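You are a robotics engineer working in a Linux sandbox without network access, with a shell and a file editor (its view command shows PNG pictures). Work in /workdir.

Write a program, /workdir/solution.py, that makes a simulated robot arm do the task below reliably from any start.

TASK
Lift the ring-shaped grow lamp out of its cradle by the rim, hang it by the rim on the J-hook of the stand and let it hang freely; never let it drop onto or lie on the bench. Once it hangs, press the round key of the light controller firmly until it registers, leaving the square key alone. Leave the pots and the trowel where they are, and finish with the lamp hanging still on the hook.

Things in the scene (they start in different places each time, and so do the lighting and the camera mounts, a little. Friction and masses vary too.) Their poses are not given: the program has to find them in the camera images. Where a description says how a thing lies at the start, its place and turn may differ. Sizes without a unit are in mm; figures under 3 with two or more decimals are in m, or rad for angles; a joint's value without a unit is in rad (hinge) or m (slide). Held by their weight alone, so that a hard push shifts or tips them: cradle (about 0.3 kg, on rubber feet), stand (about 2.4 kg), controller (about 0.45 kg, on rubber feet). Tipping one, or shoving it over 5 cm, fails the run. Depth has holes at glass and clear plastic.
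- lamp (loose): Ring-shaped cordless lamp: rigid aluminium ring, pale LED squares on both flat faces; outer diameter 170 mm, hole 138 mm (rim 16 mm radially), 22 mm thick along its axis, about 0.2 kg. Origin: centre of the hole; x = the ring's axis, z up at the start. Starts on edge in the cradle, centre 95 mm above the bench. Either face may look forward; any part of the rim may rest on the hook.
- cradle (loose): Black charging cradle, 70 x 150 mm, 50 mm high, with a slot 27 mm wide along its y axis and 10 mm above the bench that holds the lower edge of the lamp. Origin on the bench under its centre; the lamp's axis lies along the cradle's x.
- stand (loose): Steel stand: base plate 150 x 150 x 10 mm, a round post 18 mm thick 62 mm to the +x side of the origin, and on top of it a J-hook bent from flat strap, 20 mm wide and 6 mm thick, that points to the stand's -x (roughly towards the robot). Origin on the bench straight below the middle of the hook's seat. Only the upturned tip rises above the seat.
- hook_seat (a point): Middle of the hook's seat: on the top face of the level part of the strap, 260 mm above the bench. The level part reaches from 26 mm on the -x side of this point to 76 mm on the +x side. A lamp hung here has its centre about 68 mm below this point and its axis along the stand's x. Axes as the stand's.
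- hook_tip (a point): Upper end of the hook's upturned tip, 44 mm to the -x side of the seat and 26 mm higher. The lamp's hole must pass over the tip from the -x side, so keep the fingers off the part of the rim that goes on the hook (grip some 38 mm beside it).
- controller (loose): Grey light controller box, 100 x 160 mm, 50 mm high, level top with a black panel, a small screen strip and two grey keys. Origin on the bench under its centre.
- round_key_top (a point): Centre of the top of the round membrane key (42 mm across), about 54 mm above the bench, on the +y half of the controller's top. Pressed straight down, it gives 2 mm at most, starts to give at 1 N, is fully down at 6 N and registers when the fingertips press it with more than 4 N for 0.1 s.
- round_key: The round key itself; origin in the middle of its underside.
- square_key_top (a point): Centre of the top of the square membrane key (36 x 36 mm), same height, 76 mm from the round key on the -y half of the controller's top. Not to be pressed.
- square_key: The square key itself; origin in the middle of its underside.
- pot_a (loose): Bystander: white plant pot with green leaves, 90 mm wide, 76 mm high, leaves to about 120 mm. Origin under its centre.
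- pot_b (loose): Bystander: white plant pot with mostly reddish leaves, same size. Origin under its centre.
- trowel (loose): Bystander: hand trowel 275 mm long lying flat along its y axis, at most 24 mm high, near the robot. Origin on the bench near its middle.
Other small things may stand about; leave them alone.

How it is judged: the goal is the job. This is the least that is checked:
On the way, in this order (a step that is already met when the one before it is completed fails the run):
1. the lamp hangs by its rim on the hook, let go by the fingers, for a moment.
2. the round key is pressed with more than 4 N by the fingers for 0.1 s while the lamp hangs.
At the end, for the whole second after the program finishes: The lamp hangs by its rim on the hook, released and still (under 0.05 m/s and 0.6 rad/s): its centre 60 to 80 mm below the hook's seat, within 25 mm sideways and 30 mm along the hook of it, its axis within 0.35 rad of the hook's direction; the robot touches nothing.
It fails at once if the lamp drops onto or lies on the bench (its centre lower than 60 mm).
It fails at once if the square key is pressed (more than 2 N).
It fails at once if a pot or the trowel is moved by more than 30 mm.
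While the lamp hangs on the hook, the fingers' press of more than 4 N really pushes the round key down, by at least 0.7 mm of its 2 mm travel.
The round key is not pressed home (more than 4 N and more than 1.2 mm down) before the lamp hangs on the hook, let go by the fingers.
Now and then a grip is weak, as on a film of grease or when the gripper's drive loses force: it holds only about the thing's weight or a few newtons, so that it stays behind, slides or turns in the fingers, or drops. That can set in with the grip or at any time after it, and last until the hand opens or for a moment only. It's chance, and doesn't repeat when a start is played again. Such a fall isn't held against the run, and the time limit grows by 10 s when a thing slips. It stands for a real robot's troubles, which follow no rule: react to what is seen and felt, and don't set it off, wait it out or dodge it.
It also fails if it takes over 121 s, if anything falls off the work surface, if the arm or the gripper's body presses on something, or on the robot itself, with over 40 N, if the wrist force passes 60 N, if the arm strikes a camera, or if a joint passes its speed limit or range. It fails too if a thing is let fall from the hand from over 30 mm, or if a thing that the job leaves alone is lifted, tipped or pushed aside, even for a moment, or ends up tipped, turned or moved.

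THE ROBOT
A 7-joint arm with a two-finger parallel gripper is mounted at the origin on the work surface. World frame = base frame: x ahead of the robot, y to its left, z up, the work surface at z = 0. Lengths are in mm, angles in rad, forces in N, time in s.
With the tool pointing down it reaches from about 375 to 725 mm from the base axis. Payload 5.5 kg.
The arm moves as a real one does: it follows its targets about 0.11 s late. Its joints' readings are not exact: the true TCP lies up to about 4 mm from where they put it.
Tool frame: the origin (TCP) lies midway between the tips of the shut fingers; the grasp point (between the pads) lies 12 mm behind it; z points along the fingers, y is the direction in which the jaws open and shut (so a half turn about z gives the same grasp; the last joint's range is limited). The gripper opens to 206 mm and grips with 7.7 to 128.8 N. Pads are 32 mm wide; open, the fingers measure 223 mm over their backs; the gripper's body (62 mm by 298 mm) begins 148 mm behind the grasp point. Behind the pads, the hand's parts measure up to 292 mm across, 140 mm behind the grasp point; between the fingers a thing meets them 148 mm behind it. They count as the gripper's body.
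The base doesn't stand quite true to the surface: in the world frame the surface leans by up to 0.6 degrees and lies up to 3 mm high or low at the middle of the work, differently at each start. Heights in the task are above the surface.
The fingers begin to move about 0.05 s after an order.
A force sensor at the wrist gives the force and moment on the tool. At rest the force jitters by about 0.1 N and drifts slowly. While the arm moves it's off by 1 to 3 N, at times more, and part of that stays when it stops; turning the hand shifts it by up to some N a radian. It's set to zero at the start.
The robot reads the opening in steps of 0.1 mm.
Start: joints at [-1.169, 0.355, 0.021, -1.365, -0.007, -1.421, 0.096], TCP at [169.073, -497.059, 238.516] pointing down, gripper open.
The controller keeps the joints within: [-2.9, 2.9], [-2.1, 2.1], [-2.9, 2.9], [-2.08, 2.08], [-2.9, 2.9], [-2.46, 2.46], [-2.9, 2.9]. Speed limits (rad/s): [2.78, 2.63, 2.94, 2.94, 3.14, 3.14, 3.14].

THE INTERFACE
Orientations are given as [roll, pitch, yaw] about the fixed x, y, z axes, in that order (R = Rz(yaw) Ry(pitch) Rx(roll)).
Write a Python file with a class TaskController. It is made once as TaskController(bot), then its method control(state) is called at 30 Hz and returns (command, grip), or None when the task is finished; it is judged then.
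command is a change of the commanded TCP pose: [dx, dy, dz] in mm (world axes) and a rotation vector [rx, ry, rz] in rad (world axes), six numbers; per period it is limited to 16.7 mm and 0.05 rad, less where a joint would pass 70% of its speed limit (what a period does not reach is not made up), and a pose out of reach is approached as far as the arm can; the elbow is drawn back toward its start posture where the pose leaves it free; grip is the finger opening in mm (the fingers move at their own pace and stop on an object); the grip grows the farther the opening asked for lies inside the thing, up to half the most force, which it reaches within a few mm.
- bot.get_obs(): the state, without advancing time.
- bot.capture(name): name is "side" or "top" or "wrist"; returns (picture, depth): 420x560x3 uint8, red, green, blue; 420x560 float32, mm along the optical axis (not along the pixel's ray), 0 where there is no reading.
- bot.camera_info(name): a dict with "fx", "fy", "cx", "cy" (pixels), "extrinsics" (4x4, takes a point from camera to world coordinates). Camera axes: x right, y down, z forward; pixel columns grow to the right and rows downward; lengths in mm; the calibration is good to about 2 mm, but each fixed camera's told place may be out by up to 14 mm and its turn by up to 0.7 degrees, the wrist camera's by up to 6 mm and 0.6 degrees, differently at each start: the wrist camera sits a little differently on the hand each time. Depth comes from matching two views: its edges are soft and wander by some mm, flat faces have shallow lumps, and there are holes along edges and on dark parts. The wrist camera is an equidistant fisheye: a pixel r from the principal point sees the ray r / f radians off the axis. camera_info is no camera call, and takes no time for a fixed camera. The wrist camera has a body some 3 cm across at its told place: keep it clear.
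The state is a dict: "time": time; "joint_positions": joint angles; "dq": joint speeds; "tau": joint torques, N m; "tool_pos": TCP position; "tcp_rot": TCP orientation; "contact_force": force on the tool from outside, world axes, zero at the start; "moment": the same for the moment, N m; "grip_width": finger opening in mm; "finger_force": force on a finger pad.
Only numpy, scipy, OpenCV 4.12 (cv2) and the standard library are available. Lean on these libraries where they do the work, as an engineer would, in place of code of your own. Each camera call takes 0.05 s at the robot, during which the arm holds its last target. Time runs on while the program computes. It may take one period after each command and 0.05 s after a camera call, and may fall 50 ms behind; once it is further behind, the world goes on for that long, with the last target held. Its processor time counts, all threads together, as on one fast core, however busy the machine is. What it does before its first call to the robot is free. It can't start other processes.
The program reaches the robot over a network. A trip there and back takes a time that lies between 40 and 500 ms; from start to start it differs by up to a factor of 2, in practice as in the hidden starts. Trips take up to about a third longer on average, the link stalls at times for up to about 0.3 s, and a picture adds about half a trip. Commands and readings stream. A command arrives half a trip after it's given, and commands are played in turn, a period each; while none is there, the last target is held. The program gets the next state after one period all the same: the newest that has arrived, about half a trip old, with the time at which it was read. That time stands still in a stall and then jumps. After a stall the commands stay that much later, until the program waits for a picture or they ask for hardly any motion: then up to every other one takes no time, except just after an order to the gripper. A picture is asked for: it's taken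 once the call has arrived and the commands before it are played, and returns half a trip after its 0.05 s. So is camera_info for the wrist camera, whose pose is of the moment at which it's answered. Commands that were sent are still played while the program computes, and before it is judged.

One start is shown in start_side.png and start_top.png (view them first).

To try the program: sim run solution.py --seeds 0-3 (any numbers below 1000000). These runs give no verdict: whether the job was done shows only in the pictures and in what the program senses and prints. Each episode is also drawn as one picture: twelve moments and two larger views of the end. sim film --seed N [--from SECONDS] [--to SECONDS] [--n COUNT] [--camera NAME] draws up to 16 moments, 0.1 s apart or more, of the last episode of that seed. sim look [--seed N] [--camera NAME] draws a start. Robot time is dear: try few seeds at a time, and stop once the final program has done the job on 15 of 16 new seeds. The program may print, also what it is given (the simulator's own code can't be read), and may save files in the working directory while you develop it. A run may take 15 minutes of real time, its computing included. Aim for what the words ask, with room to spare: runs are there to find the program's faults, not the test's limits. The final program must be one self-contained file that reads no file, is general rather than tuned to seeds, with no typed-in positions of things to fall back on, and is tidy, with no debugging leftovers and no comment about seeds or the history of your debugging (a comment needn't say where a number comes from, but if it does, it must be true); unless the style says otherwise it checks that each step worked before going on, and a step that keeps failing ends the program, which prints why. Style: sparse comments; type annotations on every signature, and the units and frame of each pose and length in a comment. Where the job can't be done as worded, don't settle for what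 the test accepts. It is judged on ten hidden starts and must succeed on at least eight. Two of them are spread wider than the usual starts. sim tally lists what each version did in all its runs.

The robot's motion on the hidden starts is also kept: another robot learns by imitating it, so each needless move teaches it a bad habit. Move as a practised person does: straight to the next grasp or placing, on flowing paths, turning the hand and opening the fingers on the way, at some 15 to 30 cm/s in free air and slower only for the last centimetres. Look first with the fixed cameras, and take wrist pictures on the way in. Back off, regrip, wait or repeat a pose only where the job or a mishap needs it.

View /workdir/start_side.png

View /workdir/start_top.png

```bash
cd /workdir; ls -la; sim --help; sim run --help; sim film --help; sim look --help; nproc; python3 -c "import matplotlib; print(matplotlib.__version__)"
```

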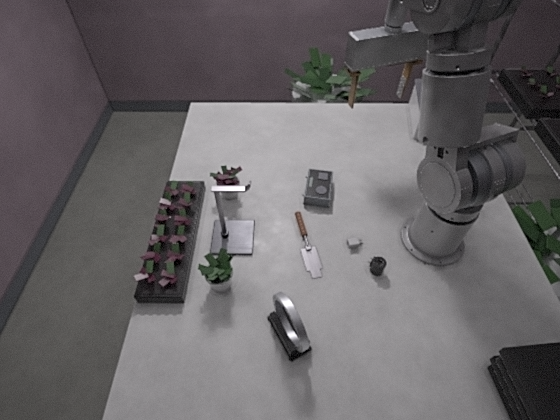

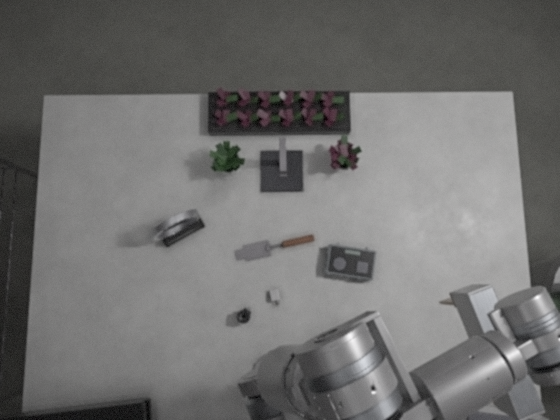

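```text
total 624
drwxr-xr-x  3 agent agent   4096 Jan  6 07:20 .
drwxr-xr-x 23 root  root    4096 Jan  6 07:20 ..
drwxr-xr-x  2 agent agent   4096 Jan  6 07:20 pics
-rw-r--r--  1 agent agent 325745 Jan  1  1970 start_side.png
-rw-r--r--  1 agent agent 295060 Jan  1  1970 start_top.png
usage: sim [-h] {run,look,film,tally} ...

positional arguments:
  {run,look,film,tally}

options:
  -h, --help            show this help message and exit
usage: sim run [-h] [--seeds SEEDS] [--film] program

positional arguments:
  program

options:
  -h, --help     show this help message and exit
  --seeds SEEDS
  --film
usage: sim film [-h] [--seed SEED] [--from START] [--to STOP] [--n N]
                [--camera CAMERA]

options:
  -h, --help       show this help message and exit
  --seed SEED
  --from START
  --to STOP
  --n N
  --camera CAMERA
usage: sim look [-h] [--seed SEED] [--camera CAMERA]

options:
  -h, --help       show this help message and exit
  --seed SEED
  --camera CAMERA
4
Traceback (most recent call last):
  File "<string>", line 1, in <module>
    import matplotlib; print(matplotlib.__version__)
    ^^^^^^^^^^^^^^^^^
ModuleNotFoundError: No module named 'matplotlib'
```

```bash
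cd /workdir; mkdir -p data; cat > probe.py <<'E'
import numpy as np, pickle, time, os
class TaskController:
    def __init__(s, bot):
        s.bot=bot
    def control(s, st):
        d={'st':st}
        print(st)
        for n in ['top','side','wrist']:
            d[n]=(s.bot.capture(n), s.bot.camera_info(n))
            print(n, d[n][1], s.bot.get_obs()['time'])
        k=len(os.listdir('/workdir/data'))
        pickle.dump(d,open(f'/workdir/data/p{k}_{os.getpid()}.pkl','wb'))
        return None
E
sim run probe.py --seeds 0-5; ls -la data pics; sim tally
```

```text
seed 0: ran (2.63 s)
  peaks (forces smoothed over 0.04 s; joint_speed as a share of its limit): {'wrist_N': 0.08, 'joint_speed': 0.0}
  printed:
    {'time': 0.0, 'joint_positions': array([-1.16850343,  0.35517028,  0.0212691 , -1.36592609, -0.00733134,
           -1.42151725,  0.09551074]), 'dq': array([-7.60175843e-04, -2.57671575e-04, -9.42549739e-04,  8.94669447e-05,
            3.32747634e-04,  1.04666716e-03, -1.20994696e-04]), 'tau': array([-2.32706066e-01, -7.30263231e+01, -3.62530242e+00,  3.80100577e+01,
           -2.18815117e+00,  7.65484490e-02,  2.11470813e-02]), 'tool_pos': array([ 168.96948481, -496.66215364,  238.10440785]), 'tcp_rot': array([-3.14153619e+00,  9.52815443e-04, -1.24297486e+00]), 'contact_force': array([0., 0., 0.]), 'moment': array([-0.0016267 , -0.00105221, -0.00244682]), 'finger_force': 0.0, 'grip_width': 205.547}
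    top {'fx': 467.60054327423705, 'fy': 467.60054327423705, 'cx': 277.53666511659094, 'cy': 207.6558073109386, 'extrinsics': array([[-1.30073798e-02, -9.88768558e-01,  1.48887698e-01,
             3.32705224e+02],
           [-9.99902259e-01,  1.36256121e-02,  3.13302156e-03,
             4.53474520e+00],
           [-5.12651923e-03, -1.48832393e-01, -9.88849148e-01,
             1.60799905e+03],
           [ 0.00000000e+00,  0.00000000e+00,  0.00000000e+00,
             1.00000000e+00]])} 0.2583
    side {'fx': 355.49411410717545, 'fy': 355.49411410717545, 'cx': 276.15623724492644, 'cy': 210.15779820553627, 'extrinsics': array([[-9.99794556e-01, -1.33754133e-02, -1.52296796e-02,
             5.59895496e+02],
           [-6.56401027e-04,  7.72337782e-01, -6.35211713e-01,
             7.36608061e+02],
           [ 2.02586761e-02, -6.35071216e-01, -7.72187890e-01,
             1.05357036e+03],
           [ 0.00000000e+00,  0.00000000e+00,  0.00000000e+00,
             1.00000000e+00]])} 0.6417
    wrist {'fx': 325.19226210127806, 'fy': 325.19226210127806, 'cx': 275.10794998611766, 'cy': 213.03969797584438, 'extrinsics': array([[-9.46889029e-01, -3.16265123e-01, -5.81166041e-02,
             1.75118099e+02],
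           [-3.21560378e-01,  9.31465015e-01,  1.70211190e-01,
            -5.65737893e+02],
           [ 3.01720582e-04,  1.79859106e-01, -9.83692336e-01,
             4.95153828e+02],
           [ 0.00000000e+00,  0.00000000e+00,  0.00000000e+00,
             1.00000000e+00]])} 1.2167
seed 1: ran (2.96 s)
  peaks (forces smoothed over 0.04 s; joint_speed as a share of its limit): {'wrist_N': 0.08, 'joint_speed': 0.0}
  printed:
    {'time': 0.0, 'joint_positions': array([-1.16850392,  0.3551774 ,  0.02125494, -1.36593226, -0.0073314 ,
           -1.42149875,  0.0954972 ]), 'dq': array([-6.28537254e-04, -2.94485657e-05,  8.14109087e-04,  6.46347231e-04,
            4.67217238e-04,  6.51346624e-04,  4.15358269e-04]), 'tau': array([ 4.47451440e-01, -7.32342285e+01, -3.33168107e+00,  3.80002353e+01,
           -2.09833943e+00,  6.99122108e-02,  2.06719159e-02]), 'tool_pos': array([ 168.96366232, -496.66779989,  238.09914083]), 'tcp_rot': array([-3.14154050e+00,  9.47257660e-04, -1.24297505e+00]), 'contact_force': array([0., 0., 0.]), 'moment': array([ 0.00241454, -0.00552436,  0.00163444]), 'finger_force': 0.0, 'grip_width': 205.547}
    top {'fx': 467.60054327423705, 'fy': 467.60054327423705, 'cx': 277.53666511659094, 'cy': 207.6558073109386, 'extrinsics': array([[-1.97571396e-02, -9.88744551e-01,  1.48303300e-01,
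             3.18452379e+02],
           [-9.99761058e-01,  2.09253713e-02,  6.32101913e-03,
             2.79656925e+01],
           [-9.35317484e-03, -1.48142979e-01, -9.88921724e-01,
             1.62179968e+03],
           [ 0.00000000e+00,  0.00000000e+00,  0.00000000e+00,
             1.00000000e+00]])} 0.3
    side {'fx': 355.49411410717545, 'fy': 355.49411410717545, 'cx': 276.15623724492644, 'cy': 210.15779820553627, 'extrinsics': array([[-9.99184143e-01,  3.25160503e-02, -2.39531615e-02,
             5.68299215e+02],
           [ 4.03176704e-02,  7.68560593e-01, -6.38505365e-01,
             7.56540582e+02],
           [-2.35221657e-03, -6.38950171e-01, -7.69244529e-01,
             1.06152337e+03],
           [ 0.00000000e+00,  0.00000000e+00,  0.00000000e+00,
             1.00000000e+00]])} 0.7917
    wrist {'fx': 325.19226210127806, 'fy': 325.19226210127806, 'cx': 275.10794998611766, 'cy': 213.03969797584438, 'extrinsics': array([[-9.46892662e-01, -3.16254250e-01, -5.81165790e-02,
             1.75112917e+02],
           [-3.21549676e-01,  9.31469404e-01,  1.70207388e-01,
            -5.65741049e+02],
           [ 3.05005460e-04,  1.79855494e-01, -9.83692995e-01,
             4.95148217e+02],
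           [ 0.00000000e+00,  0.00000000e+00,  0.00000000e+00,
             1.00000000e+00]])} 1.525
seed 2: ran (2.59 s)
  peaks (forces smoothed over 0.04 s; joint_speed as a share of its limit): {'wrist_N': 0.04, 'joint_speed': 0.0}
  printed:
    {'time': 0.0, 'joint_positions': array([-1.16848561,  0.35517664,  0.02126518, -1.36593268, -0.00733622,
           -1.42149367,  0.09550171]), 'dq': array([ 4.95635043e-04,  3.23218667e-04,  4.68833460e-04, -4.97506843e-04,
            2.75123138e-04,  3.49138843e-05,  5.44717782e-05]), 'tau': array([-3.90780899e-01, -7.29771112e+01, -3.71613748e+00,  2.89447457e+01,
           -2.19812823e+00,  8.11188434e-02, -3.60134458e-03]), 'tool_pos': array([ 168.97710984, -496.66683612,  238.09919226]), 'tcp_rot': array([-3.14154120e+00,  9.41668627e-04, -1.24295091e+00]), 'contact_force': array([0., 0., 0.]), 'moment': array([ 0.00060809,  0.00317247, -0.00172784]), 'finger_force': 0.0, 'grip_width': 205.547}
    top {'fx': 467.60054327423705, 'fy': 467.60054327423705, 'cx': 277.53666511659094, 'cy': 207.6558073109386, 'extrinsics': array([[ 1.31478382e-02, -9.87225643e-01,  1.58784960e-01,
             3.20594456e+02],
           [-9.99828576e-01, -1.50502723e-02, -1.07845886e-02,
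             2.88703415e+01],
           [ 1.30365793e-02, -1.58615946e-01, -9.87254288e-01,
             1.63342795e+03],
           [ 0.00000000e+00,  0.00000000e+00,  0.00000000e+00,
             1.00000000e+00]])} 0.25
    side {'fx': 355.49411410717545, 'fy': 355.49411410717545, 'cx': 276.15623724492644, 'cy': 210.15779820553627, 'extrinsics': array([[-9.99915293e-01, -6.42780142e-03,  1.13177334e-02,
             5.56080195e+02],
           [-1.21194873e-02,  7.76886019e-01, -6.29524607e-01,
             7.57272086e+02],
           [-4.74612967e-03, -6.29608447e-01, -7.76898113e-01,
             1.09002407e+03],
           [ 0.00000000e+00,  0.00000000e+00,  0.00000000e+00,
             1.00000000e+00]])} 0.6167
    wrist {'fx': 325.19226210127806, 'fy': 325.19226210127806, 'cx': 275.10794998611766, 'cy': 213.03969797584438, 'extrinsics': array([[-9.46885960e-01, -3.16211243e-01, -5.84587704e-02,
             1.75037099e+02],
           [-3.21569328e-01,  9.31322694e-01,  1.70971361e-01,
            -5.65538073e+02],
           [ 3.80912834e-04,  1.80688929e-01, -9.83540221e-01,
             4.94776627e+02],
           [ 0.00000000e+00,  0.00000000e+00,  0.00000000e+00,
             1.00000000e+00]])} 1.1917
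seed 3: ran (2.71 s)
  peaks (forces smoothed over 0.04 s; joint_speed as a share of its limit): {'wrist_N': 0.09, 'joint_speed': 0.0}
  printed:
    {'time': 0.0, 'joint_positions': array([-1.16848981,  0.35517829,  0.02126218, -1.3659256 , -0.00731821,
           -1.42150097,  0.09550403]), 'dq': array([ 9.27111947e-05,  4.12647895e-04, -6.82690462e-05, -9.30577371e-04,
           -2.08678158e-04, -1.88038753e-05, -5.69946688e-05]), 'tau': array([-6.22953170e-01, -6.42074938e+01, -3.95694911e+00,  3.78893332e+01,
           -2.23632485e+00,  4.46763466e-02,  2.56610556e-02]), 'tool_pos': array([ 168.98101238, -496.66432569,  238.09989207]), 'tcp_rot': array([-3.14152466e+00,  9.45167750e-04, -1.24296297e+00]), 'contact_force': array([0., 0., 0.]), 'moment': array([-0.00160698, -0.002234  , -0.00341617]), 'finger_force': 0.0, 'grip_width': 205.547}
    top {'fx': 467.60054327423705, 'fy': 467.60054327423705, 'cx': 277.53666511659094, 'cy': 207.6558073109386, 'extrinsics': array([[ 2.35593940e-02, -9.90043042e-01,  1.38779432e-01,
             3.19373007e+02],
           [-9.99719130e-01, -2.29740530e-02,  5.81840914e-03,
             1.92096122e+01],
           [-2.57214945e-03, -1.38877531e-01, -9.90306223e-01,
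             1.62910109e+03],
           [ 0.00000000e+00,  0.00000000e+00,  0.00000000e+00,
             1.00000000e+00]])} 0.2667
    side {'fx': 355.49411410717545, 'fy': 355.49411410717545, 'cx': 276.15623724492644, 'cy': 210.15779820553627, 'extrinsics': array([[-9.99967988e-01,  7.92930510e-03,  1.07192990e-03,
             5.28645430e+02],
           [ 5.19757666e-03,  7.45559037e-01, -6.66419319e-01,
             7.70958333e+02],
           [-6.08342912e-03, -6.66392414e-01, -7.45576383e-01,
             1.05115641e+03],
           [ 0.00000000e+00,  0.00000000e+00,  0.00000000e+00,
             1.00000000e+00]])} 0.6583
    wrist {'fx': 325.19226210127806, 'fy': 325.19226210127806, 'cx': 275.10794998611766, 'cy': 213.03969797584438, 'extrinsics': array([[-9.46886158e-01, -3.16273299e-01, -5.81188785e-02,
             1.75125293e+02],
           [-3.21568833e-01,  9.31460322e-01,  1.70220898e-01,
            -5.65738258e+02],
           [ 2.99104194e-04,  1.79869032e-01, -9.83690521e-01,
             4.95144241e+02],
           [ 0.00000000e+00,  0.00000000e+00,  0.00000000e+00,
             1.00000000e+00]])} 1.2917
seed 4: ran (2.91 s)
  peaks (forces smoothed over 0.04 s; joint_speed as a share of its limit): {'wrist_N': 0.07, 'joint_speed': 0.0}
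  printed:
    {'time': 0.0, 'joint_positions': array([-1.16850156,  0.35517842,  0.02125861, -1.36592086, -0.00732965,
           -1.42150215,  0.09548895]), 'dq': array([-2.37386089e-04, -3.68402735e-04, -1.71276257e-04, -2.30635093e-04,
            1.34948430e-04, -4.63780515e-05,  1.18057119e-04]), 'tau': array([ 3.77556053e-01, -7.34709467e+01, -3.43578556e+00,  3.79486823e+01,
           -2.13460939e+00,  7.78724378e-02, -9.33032741e-03]), 'tool_pos': array([ 168.96924561, -496.67064761,  238.10243386]), 'tcp_rot': array([-3.14153682e+00,  9.40578109e-04, -1.24296134e+00]), 'contact_force': array([0., 0., 0.]), 'moment': array([ 0.00634525, -0.00455743,  0.00681408]), 'finger_force': 0.0, 'grip_width': 205.547}
    top {'fx': 467.60054327423705, 'fy': 467.60054327423705, 'cx': 277.53666511659094, 'cy': 207.6558073109386, 'extrinsics': array([[ 6.54256098e-03, -9.88406406e-01,  1.51690383e-01,
             3.17252716e+02],
           [-9.99928894e-01, -4.95409735e-03,  1.08473206e-02,
             1.56743073e+01],
           [-9.97007222e-03, -1.51750566e-01, -9.88368536e-01,
             1.62427915e+03],
           [ 0.00000000e+00,  0.00000000e+00,  0.00000000e+00,
             1.00000000e+00]])} 0.325
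    side {'fx': 355.49411410717545, 'fy': 355.49411410717545, 'cx': 276.15623724492644, 'cy': 210.15779820553627, 'extrinsics': array([[-9.97945228e-01,  3.87707610e-02, -5.10112820e-02,
             5.81105314e+02],
           [ 6.22553272e-02,  7.75011704e-01, -6.28872906e-01,
             7.27963674e+02],
           [ 1.51524595e-02, -6.30756440e-01, -7.75832918e-01,
             1.07854852e+03],
           [ 0.00000000e+00,  0.00000000e+00,  0.00000000e+00,
             1.00000000e+00]])} 0.7333
    wrist {'fx': 325.19226210127806, 'fy': 325.19226210127806, 'cx': 275.10794998611766, 'cy': 213.03969797584438, 'extrinsics': array([[-9.46892003e-01, -3.16255912e-01, -5.81182700e-02,
             1.75111916e+02],
           [-3.21551617e-01,  9.31467872e-01,  1.70212108e-01,
            -5.65737033e+02],
           [ 3.04715629e-04,  1.79860508e-01, -9.83692078e-01,
             4.95145162e+02],
           [ 0.00000000e+00,  0.00000000e+00,  0.00000000e+00,
             1.00000000e+00]])} 1.4833
seed 5: ran (2.64 s)
  peaks (forces smoothed over 0.04 s; joint_speed as a share of its limit): {'wrist_N': 0.1, 'joint_speed': 0.0}
  printed:
    {'time': 0.0, 'joint_positions': array([-1.16849224,  0.35516852,  0.02126036, -1.36593883, -0.0073263 ,
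           -1.42151248,  0.0954871 ]), 'dq': array([-3.33913315e-04, -8.62035014e-04,  3.21090154e-04, -8.25690314e-05,
            2.42010540e-04, -1.11716346e-03, -3.70131829e-04]), 'tau': array([-3.40574262e-01, -7.27776626e+01, -3.63357075e+00,  3.80189373e+01,
           -2.20647093e+00,  8.84294371e-02,  3.04323168e-02]), 'tool_pos': array([ 168.97078553, -496.65610255,  238.10083277]), 'tcp_rot': array([-3.14153485e+00,  9.59237599e-04, -1.24294888e+00]), 'contact_force': array([0., 0., 0.]), 'moment': array([-0.00053625,  0.00143536,  0.0023009 ]), 'finger_force': 0.0, 'grip_width': 205.547}
    top {'fx': 467.60054327423705, 'fy': 467.60054327423705, 'cx': 277.53666511659094, 'cy': 207.6558073109386, 'extrinsics': array([[-2.14742492e-02, -9.88861396e-01,  1.47282032e-01,
             3.19429989e+02],
           [-9.99760338e-01,  2.06124738e-02, -7.37512238e-03,
             2.24772589e+01],
           [ 4.25712679e-03, -1.47405109e-01, -9.89067041e-01,
             1.60921875e+03],
           [ 0.00000000e+00,  0.00000000e+00,  0.00000000e+00,
             1.00000000e+00]])} 0.275
    side {'fx': 355.49411410717545, 'fy': 355.49411410717545, 'cx': 276.15623724492644, 'cy': 210.15779820553627, 'extrinsics': array([[-9.99542678e-01,  3.02206841e-02, -1.07048389e-03,
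             5.38329517e+02],
           [ 2.39587943e-02,  7.69840177e-01, -6.37786859e-01,
             7.42628229e+02],
           [-1.84502537e-02, -6.37520833e-01, -7.70212163e-01,
             1.07753654e+03],
           [ 0.00000000e+00,  0.00000000e+00,  0.00000000e+00,
             1.00000000e+00]])} 0.6417
    wrist {'fx': 325.19226210127806, 'fy': 325.19226210127806, 'cx': 275.10794998611766, 'cy': 213.03969797584438, 'extrinsics': array([[-9.46888549e-01, -3.16267554e-01, -5.81111807e-02,
             1.75127063e+02],
           [-3.21561790e-01,  9.31466658e-01,  1.70199529e-01,
            -5.65748408e+02],
           [ 3.00038546e-04,  1.79846321e-01, -9.83694674e-01,
             4.95148682e+02],
           [ 0.00000000e+00,  0.00000000e+00,  0.00000000e+00,
             1.00000000e+00]])} 1.2417
6 run
data:
total 28976
drwxr-xr-x 2 agent agent    4096 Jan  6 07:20 .
drwxr-xr-x 4 agent agent    4096 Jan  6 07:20 ..
-rw-r--r-- 1 agent agent 4940980 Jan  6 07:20 p0_880.pkl
-rw-r--r-- 1 agent agent 4940980 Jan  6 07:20 p1_882.pkl
-rw-r--r-- 1 agent agent 4940980 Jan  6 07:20 p2_878.pkl
-rw-r--r-- 1 agent agent 4940980 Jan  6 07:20 p3_879.pkl
-rw-r--r-- 1 agent agent 4940980 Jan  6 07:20 p4_1424.pkl
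-rw-r--r-- 1 agent agent 4940980 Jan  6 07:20 p5_1422.pkl

pics:
total 8
drwxr-xr-x 2 agent agent 4096 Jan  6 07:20 .
drwxr-xr-x 4 agent agent 4096 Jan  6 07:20 ..
version 1, probe.py: 6 runs, on seeds 0-5; peak wrist force 0 N, highest fall 0 mm, largest shift of a thing to be left alone 0 mm
The program as it stands hasn't run.
```

```bash
cd /workdir; cat > v.py <<'E'
import pickle,glob,numpy as np,cv2
def cloud(dep,ci):
    v,u=np.mgrid[:dep.shape[0],:dep.shape[1]]
    P=np.stack([(u-ci['cx'])/ci['fx']*dep,(v-ci['cy'])/ci['fy']*dep,dep],-1)
    E=ci['extrinsics']; return P@E[:3,:3].T+E[:3,3]
fs=sorted(glob.glob('data/p*.pkl'))
for n in ['top','side']:
  rows=[]
  for f in fs:
    d=pickle.load(open(f,'rb')); (im,dep),ci=d[n]
    W=cloud(dep,ci); h=cv2.applyColorMap(np.clip((W[...,2]+30)/330*255,0,255).astype(np.uint8),cv2.COLORMAP_TURBO); h[dep==0]=0
    rows.append(np.vstack([im[...,::-1],h]))
  cv2.imwrite(f'pics/{n}_all.png',np.vstack([np.hstack(rows[:3]),np.hstack(rows[3:6])]))
d=pickle.load(open(fs[0],'rb')); (im,dep),ci=d['wrist']
cv2.imwrite('pics/w.png',np.hstack([im[...,::-1],cv2.applyColorMap(np.clip(dep/600*255,0,255).astype(np.uint8),cv2.COLORMAP_TURBO)]))
E
python3 v.py
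```

View /workdir/pics/top_all.png

View /workdir/pics/side_all.png

View /workdir/pics/w.png

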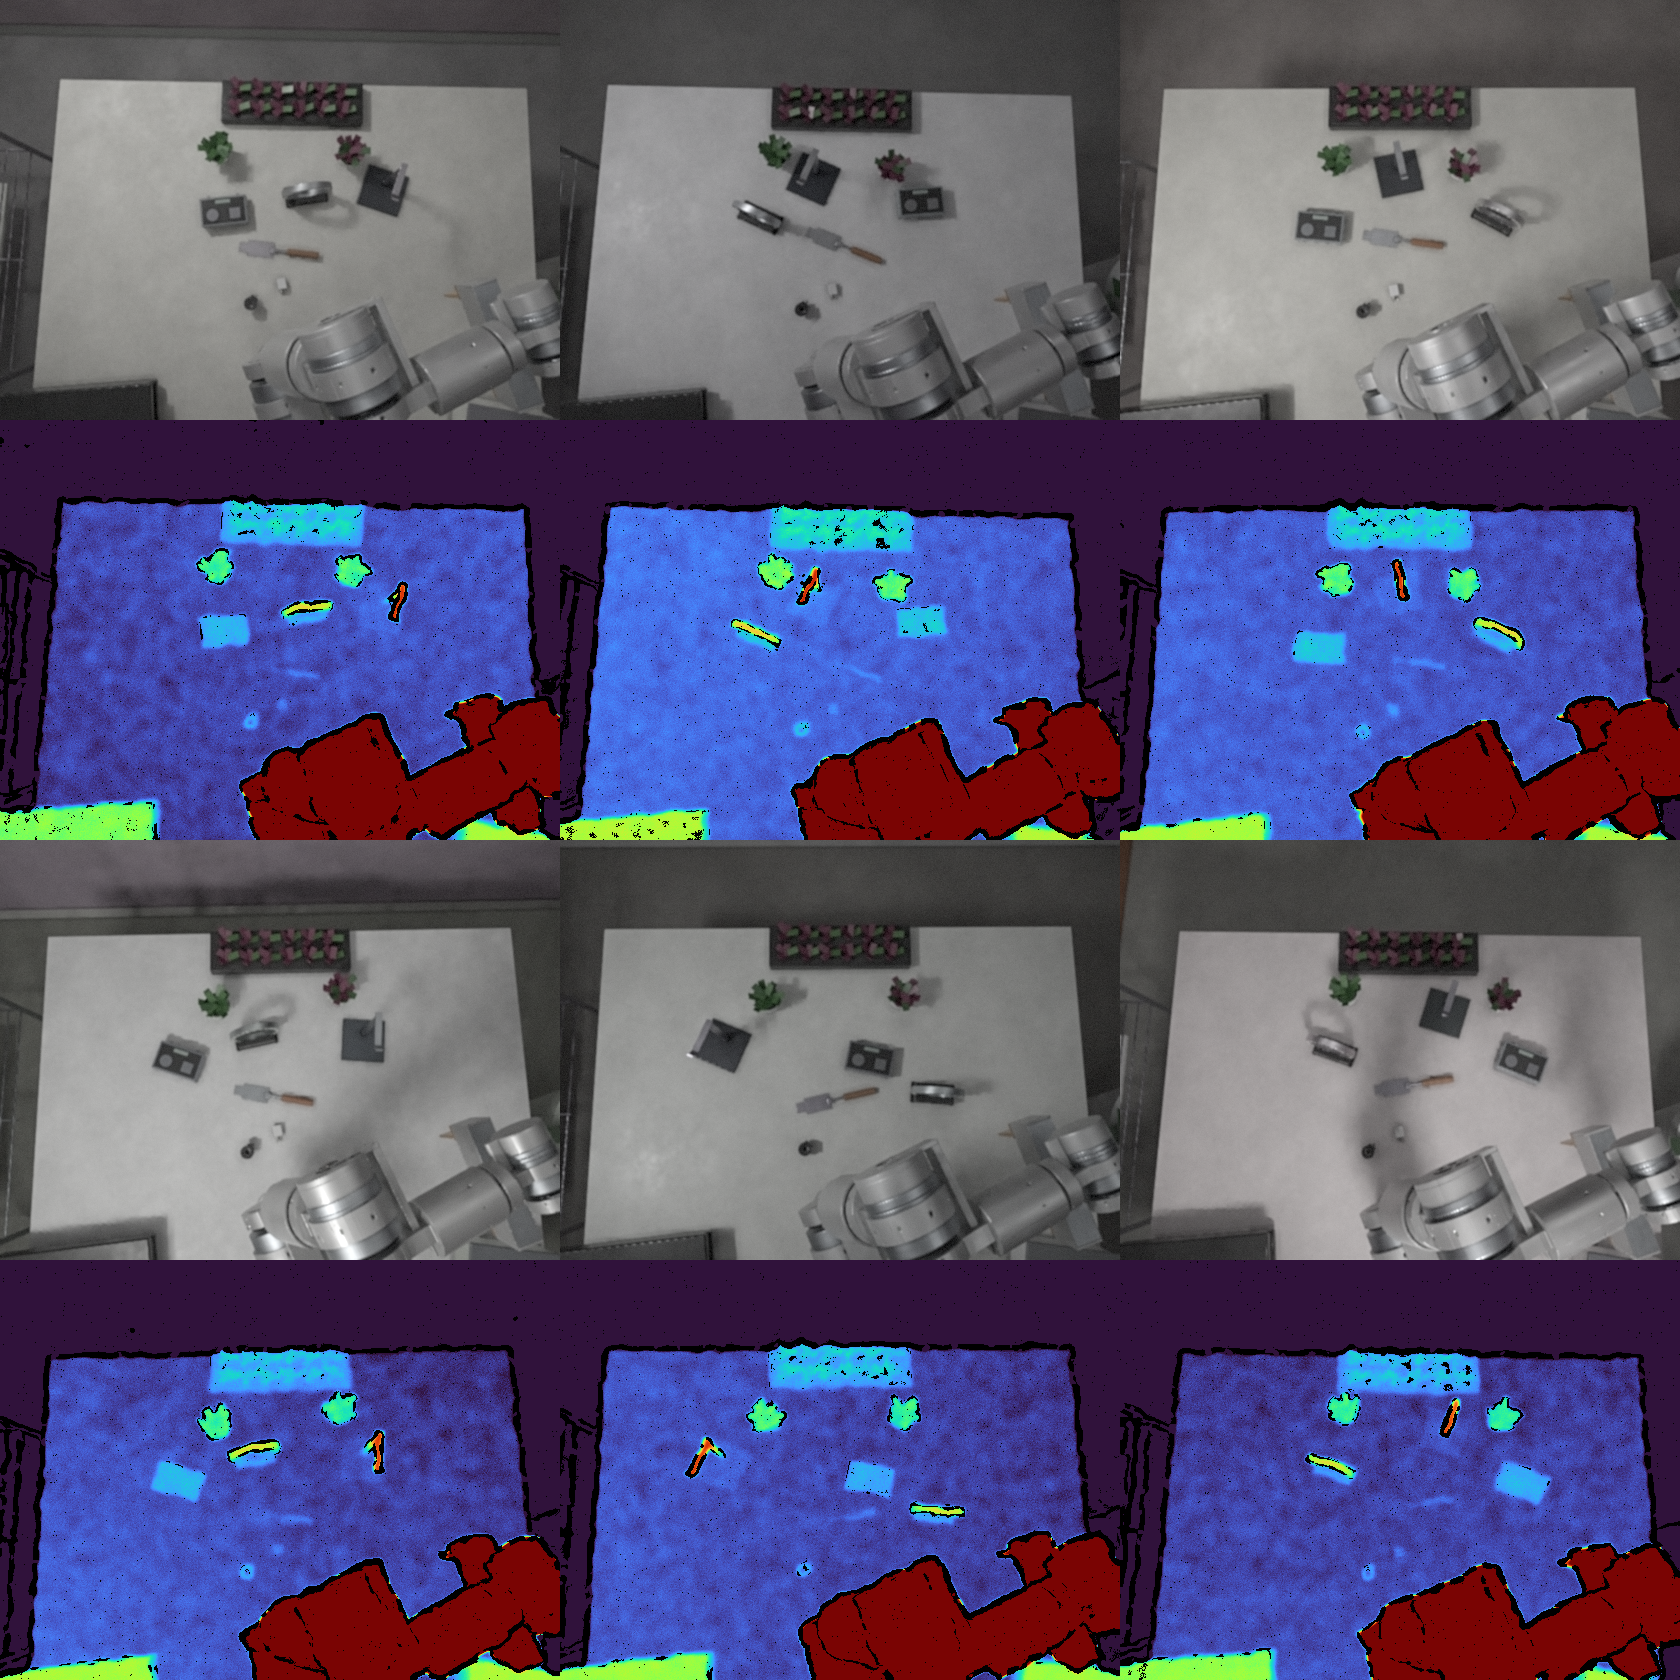

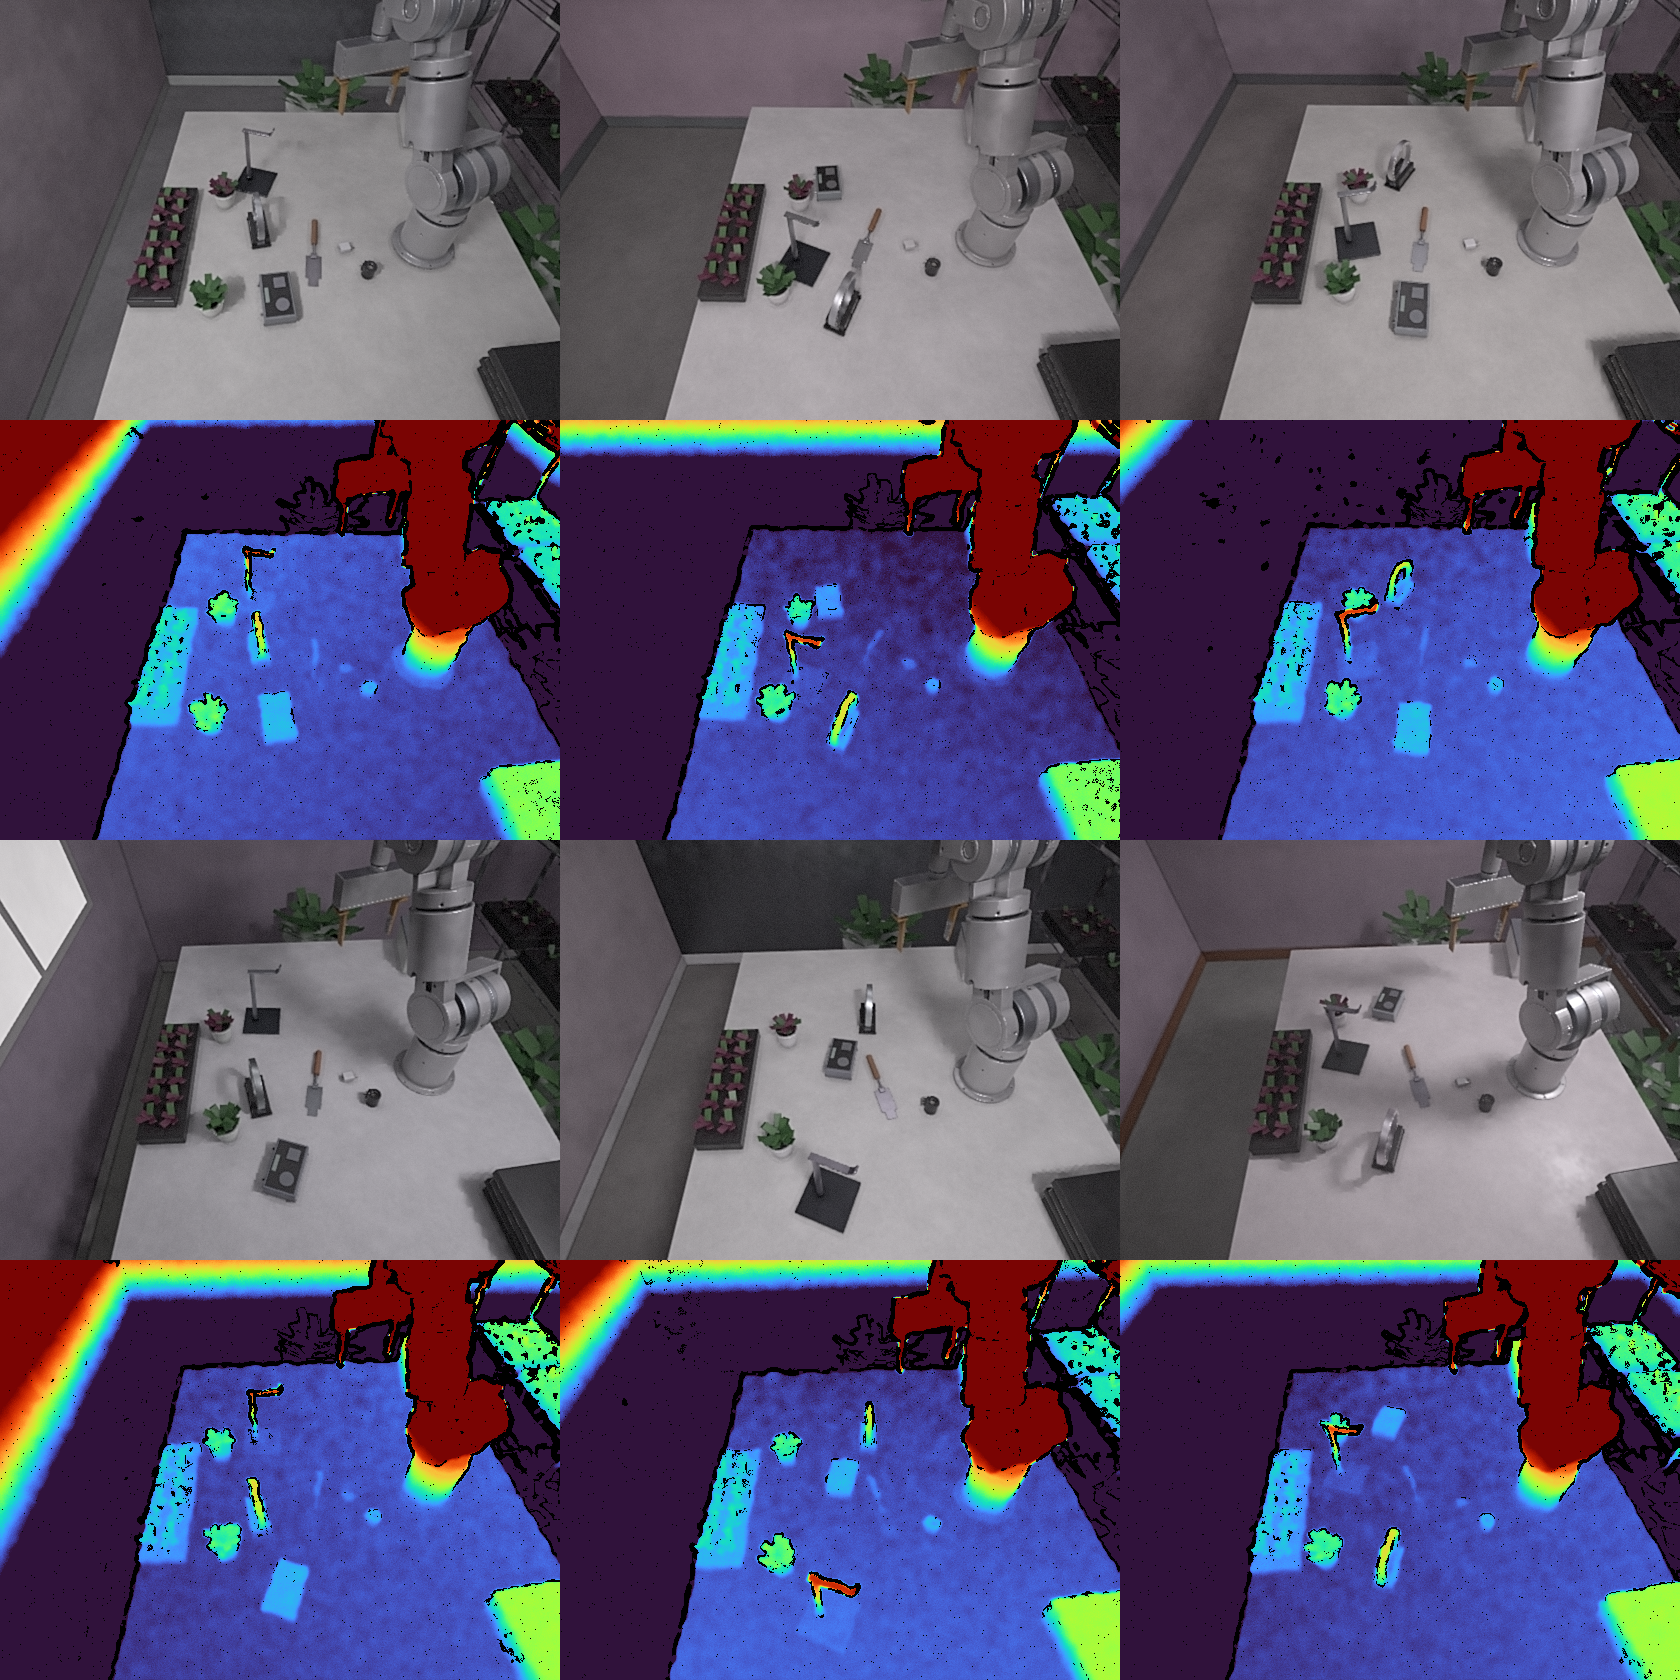

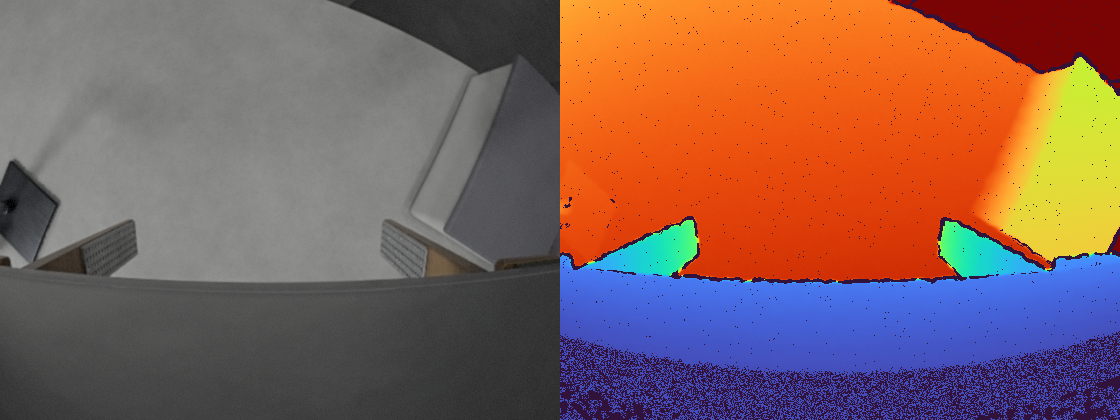

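```bash
cd /workdir; cat > v2.py <<'E'
import pickle,glob,numpy as np,cv2
from scipy.spatial.transform import Rotation as Ro
np.set_printoptions(precision=3,suppress=True,linewidth=150)
def fish(dep,ci):
    v,u=np.mgrid[:dep.shape[0],:dep.shape[1]]
    a=(u-ci['cx'])/ci['fx'];b=(v-ci['cy'])/ci['fy'];r=np.hypot(a,b)+1e-9
    k=np.tan(r)/r
    return np.stack([a*k*dep,b*k*dep,dep],-1)
fs=sorted(glob.glob('data/p*.pkl'))
tiles=[];crops=[]
for f in fs:
    d=pickle.load(open(f,'rb')); (im,dep),ci=d['wrist']; st=d['st']
    T=np.eye(4);T[:3,:3]=Ro.from_euler('xyz',st['tcp_rot']).as_matrix();T[:3,3]=st['tool_pos']
    X=np.linalg.inv(T)@ci['extrinsics']; print(X[:3])
    P=fish(dep,ci)@X[:3,:3].T+X[:3,3]
    m=(dep>0)&(P[...,2]<30)&(P[...,2]>-120)
    Q=P[m];C=im[m][:,::-1]
    t=np.full((300,840,3),255,np.uint8)
    for g in range(-140,141,20): cv2.line(t,(420+3*g,0),(420+3*g,299),(230,230,230))
    for g in range(-80,21,20): cv2.line(t,(0,240+3*g),(839,240+3*g),(230,230,230))
    t2=np.full((180,840,3),255,np.uint8)
    for g in (-16,0,16): cv2.line(t2,(0,90+3*g),(839,90+3*g),(200,200,200))
    for q,c in zip(Q,C):
        cv2.circle(t,(int(420+3*q[1]),int(240+3*q[2])),1,c.tolist(),-1)
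        cv2.circle(t2,(int(420+3*q[1]),int(90-3*q[0])),1,c.tolist(),-1)
    tiles.append(np.vstack([t,t2]))
    crops.append(cv2.resize(np.hstack([im[200:300,10:160,::-1],im[200:300,360:510,::-1]]),None,fx=2.8,fy=2.8,interpolation=cv2.INTER_CUBIC))
    W=fish(dep,ci)@ci['extrinsics'][:3,:3].T+ci['extrinsics'][:3,3]
    mm=(dep>0)&(abs(W[...,2])<15);A=np.c_[W[mm][:,:2]-st['tool_pos'][:2],np.ones(mm.sum())];c=np.linalg.lstsq(A,W[mm][:,2],rcond=None)[0];print('plane',c,np.std(A@c-W[mm][:,2]))
cv2.imwrite('pics/f.png',np.vstack([np.hstack(tiles[:2]),np.hstack(tiles[2:4]),np.hstack(crops[:2]),np.hstack(crops[2:4])]))
E
python3 v2.py
```

View /workdir/pics/f.png

```text
[[  -0.      -0.984   -0.179   67.131]
 [   1.      -0.001    0.      16.407]
 [  -0.      -0.179    0.984 -257.109]]
plane [ 0.014  0.017 -5.245] 2.4947575804779016
[[  -0.      -0.984   -0.18    66.913]
 [   1.      -0.001    0.      16.426]
 [  -0.      -0.18     0.984 -256.741]]
plane [-0.002  0.013 -8.751] 2.11209581190466
[[  -0.      -0.984   -0.179   67.132]
 [   1.      -0.001    0.      16.405]
 [  -0.      -0.179    0.984 -257.114]]
plane [0.007 0.017 4.089] 1.2649291532991682
[[  -0.      -0.984   -0.179   67.131]
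 [   1.      -0.001    0.      16.405]
 [  -0.      -0.179    0.984 -257.114]]
plane [-0.005  0.013  2.823] 1.8439080941202168
[[  -0.      -0.984   -0.179   67.148]
 [   1.      -0.001    0.      16.405]
 [  -0.      -0.179    0.984 -257.113]]
plane [ -0.001   0.012 -11.341] 2.4735706946164657
[[  -0.      -0.984   -0.179   67.124]
 [   1.      -0.001    0.      16.409]
 [  -0.      -0.179    0.984 -257.107]]
plane [-0.005  0.009  0.704] 1.4519660705811326
```

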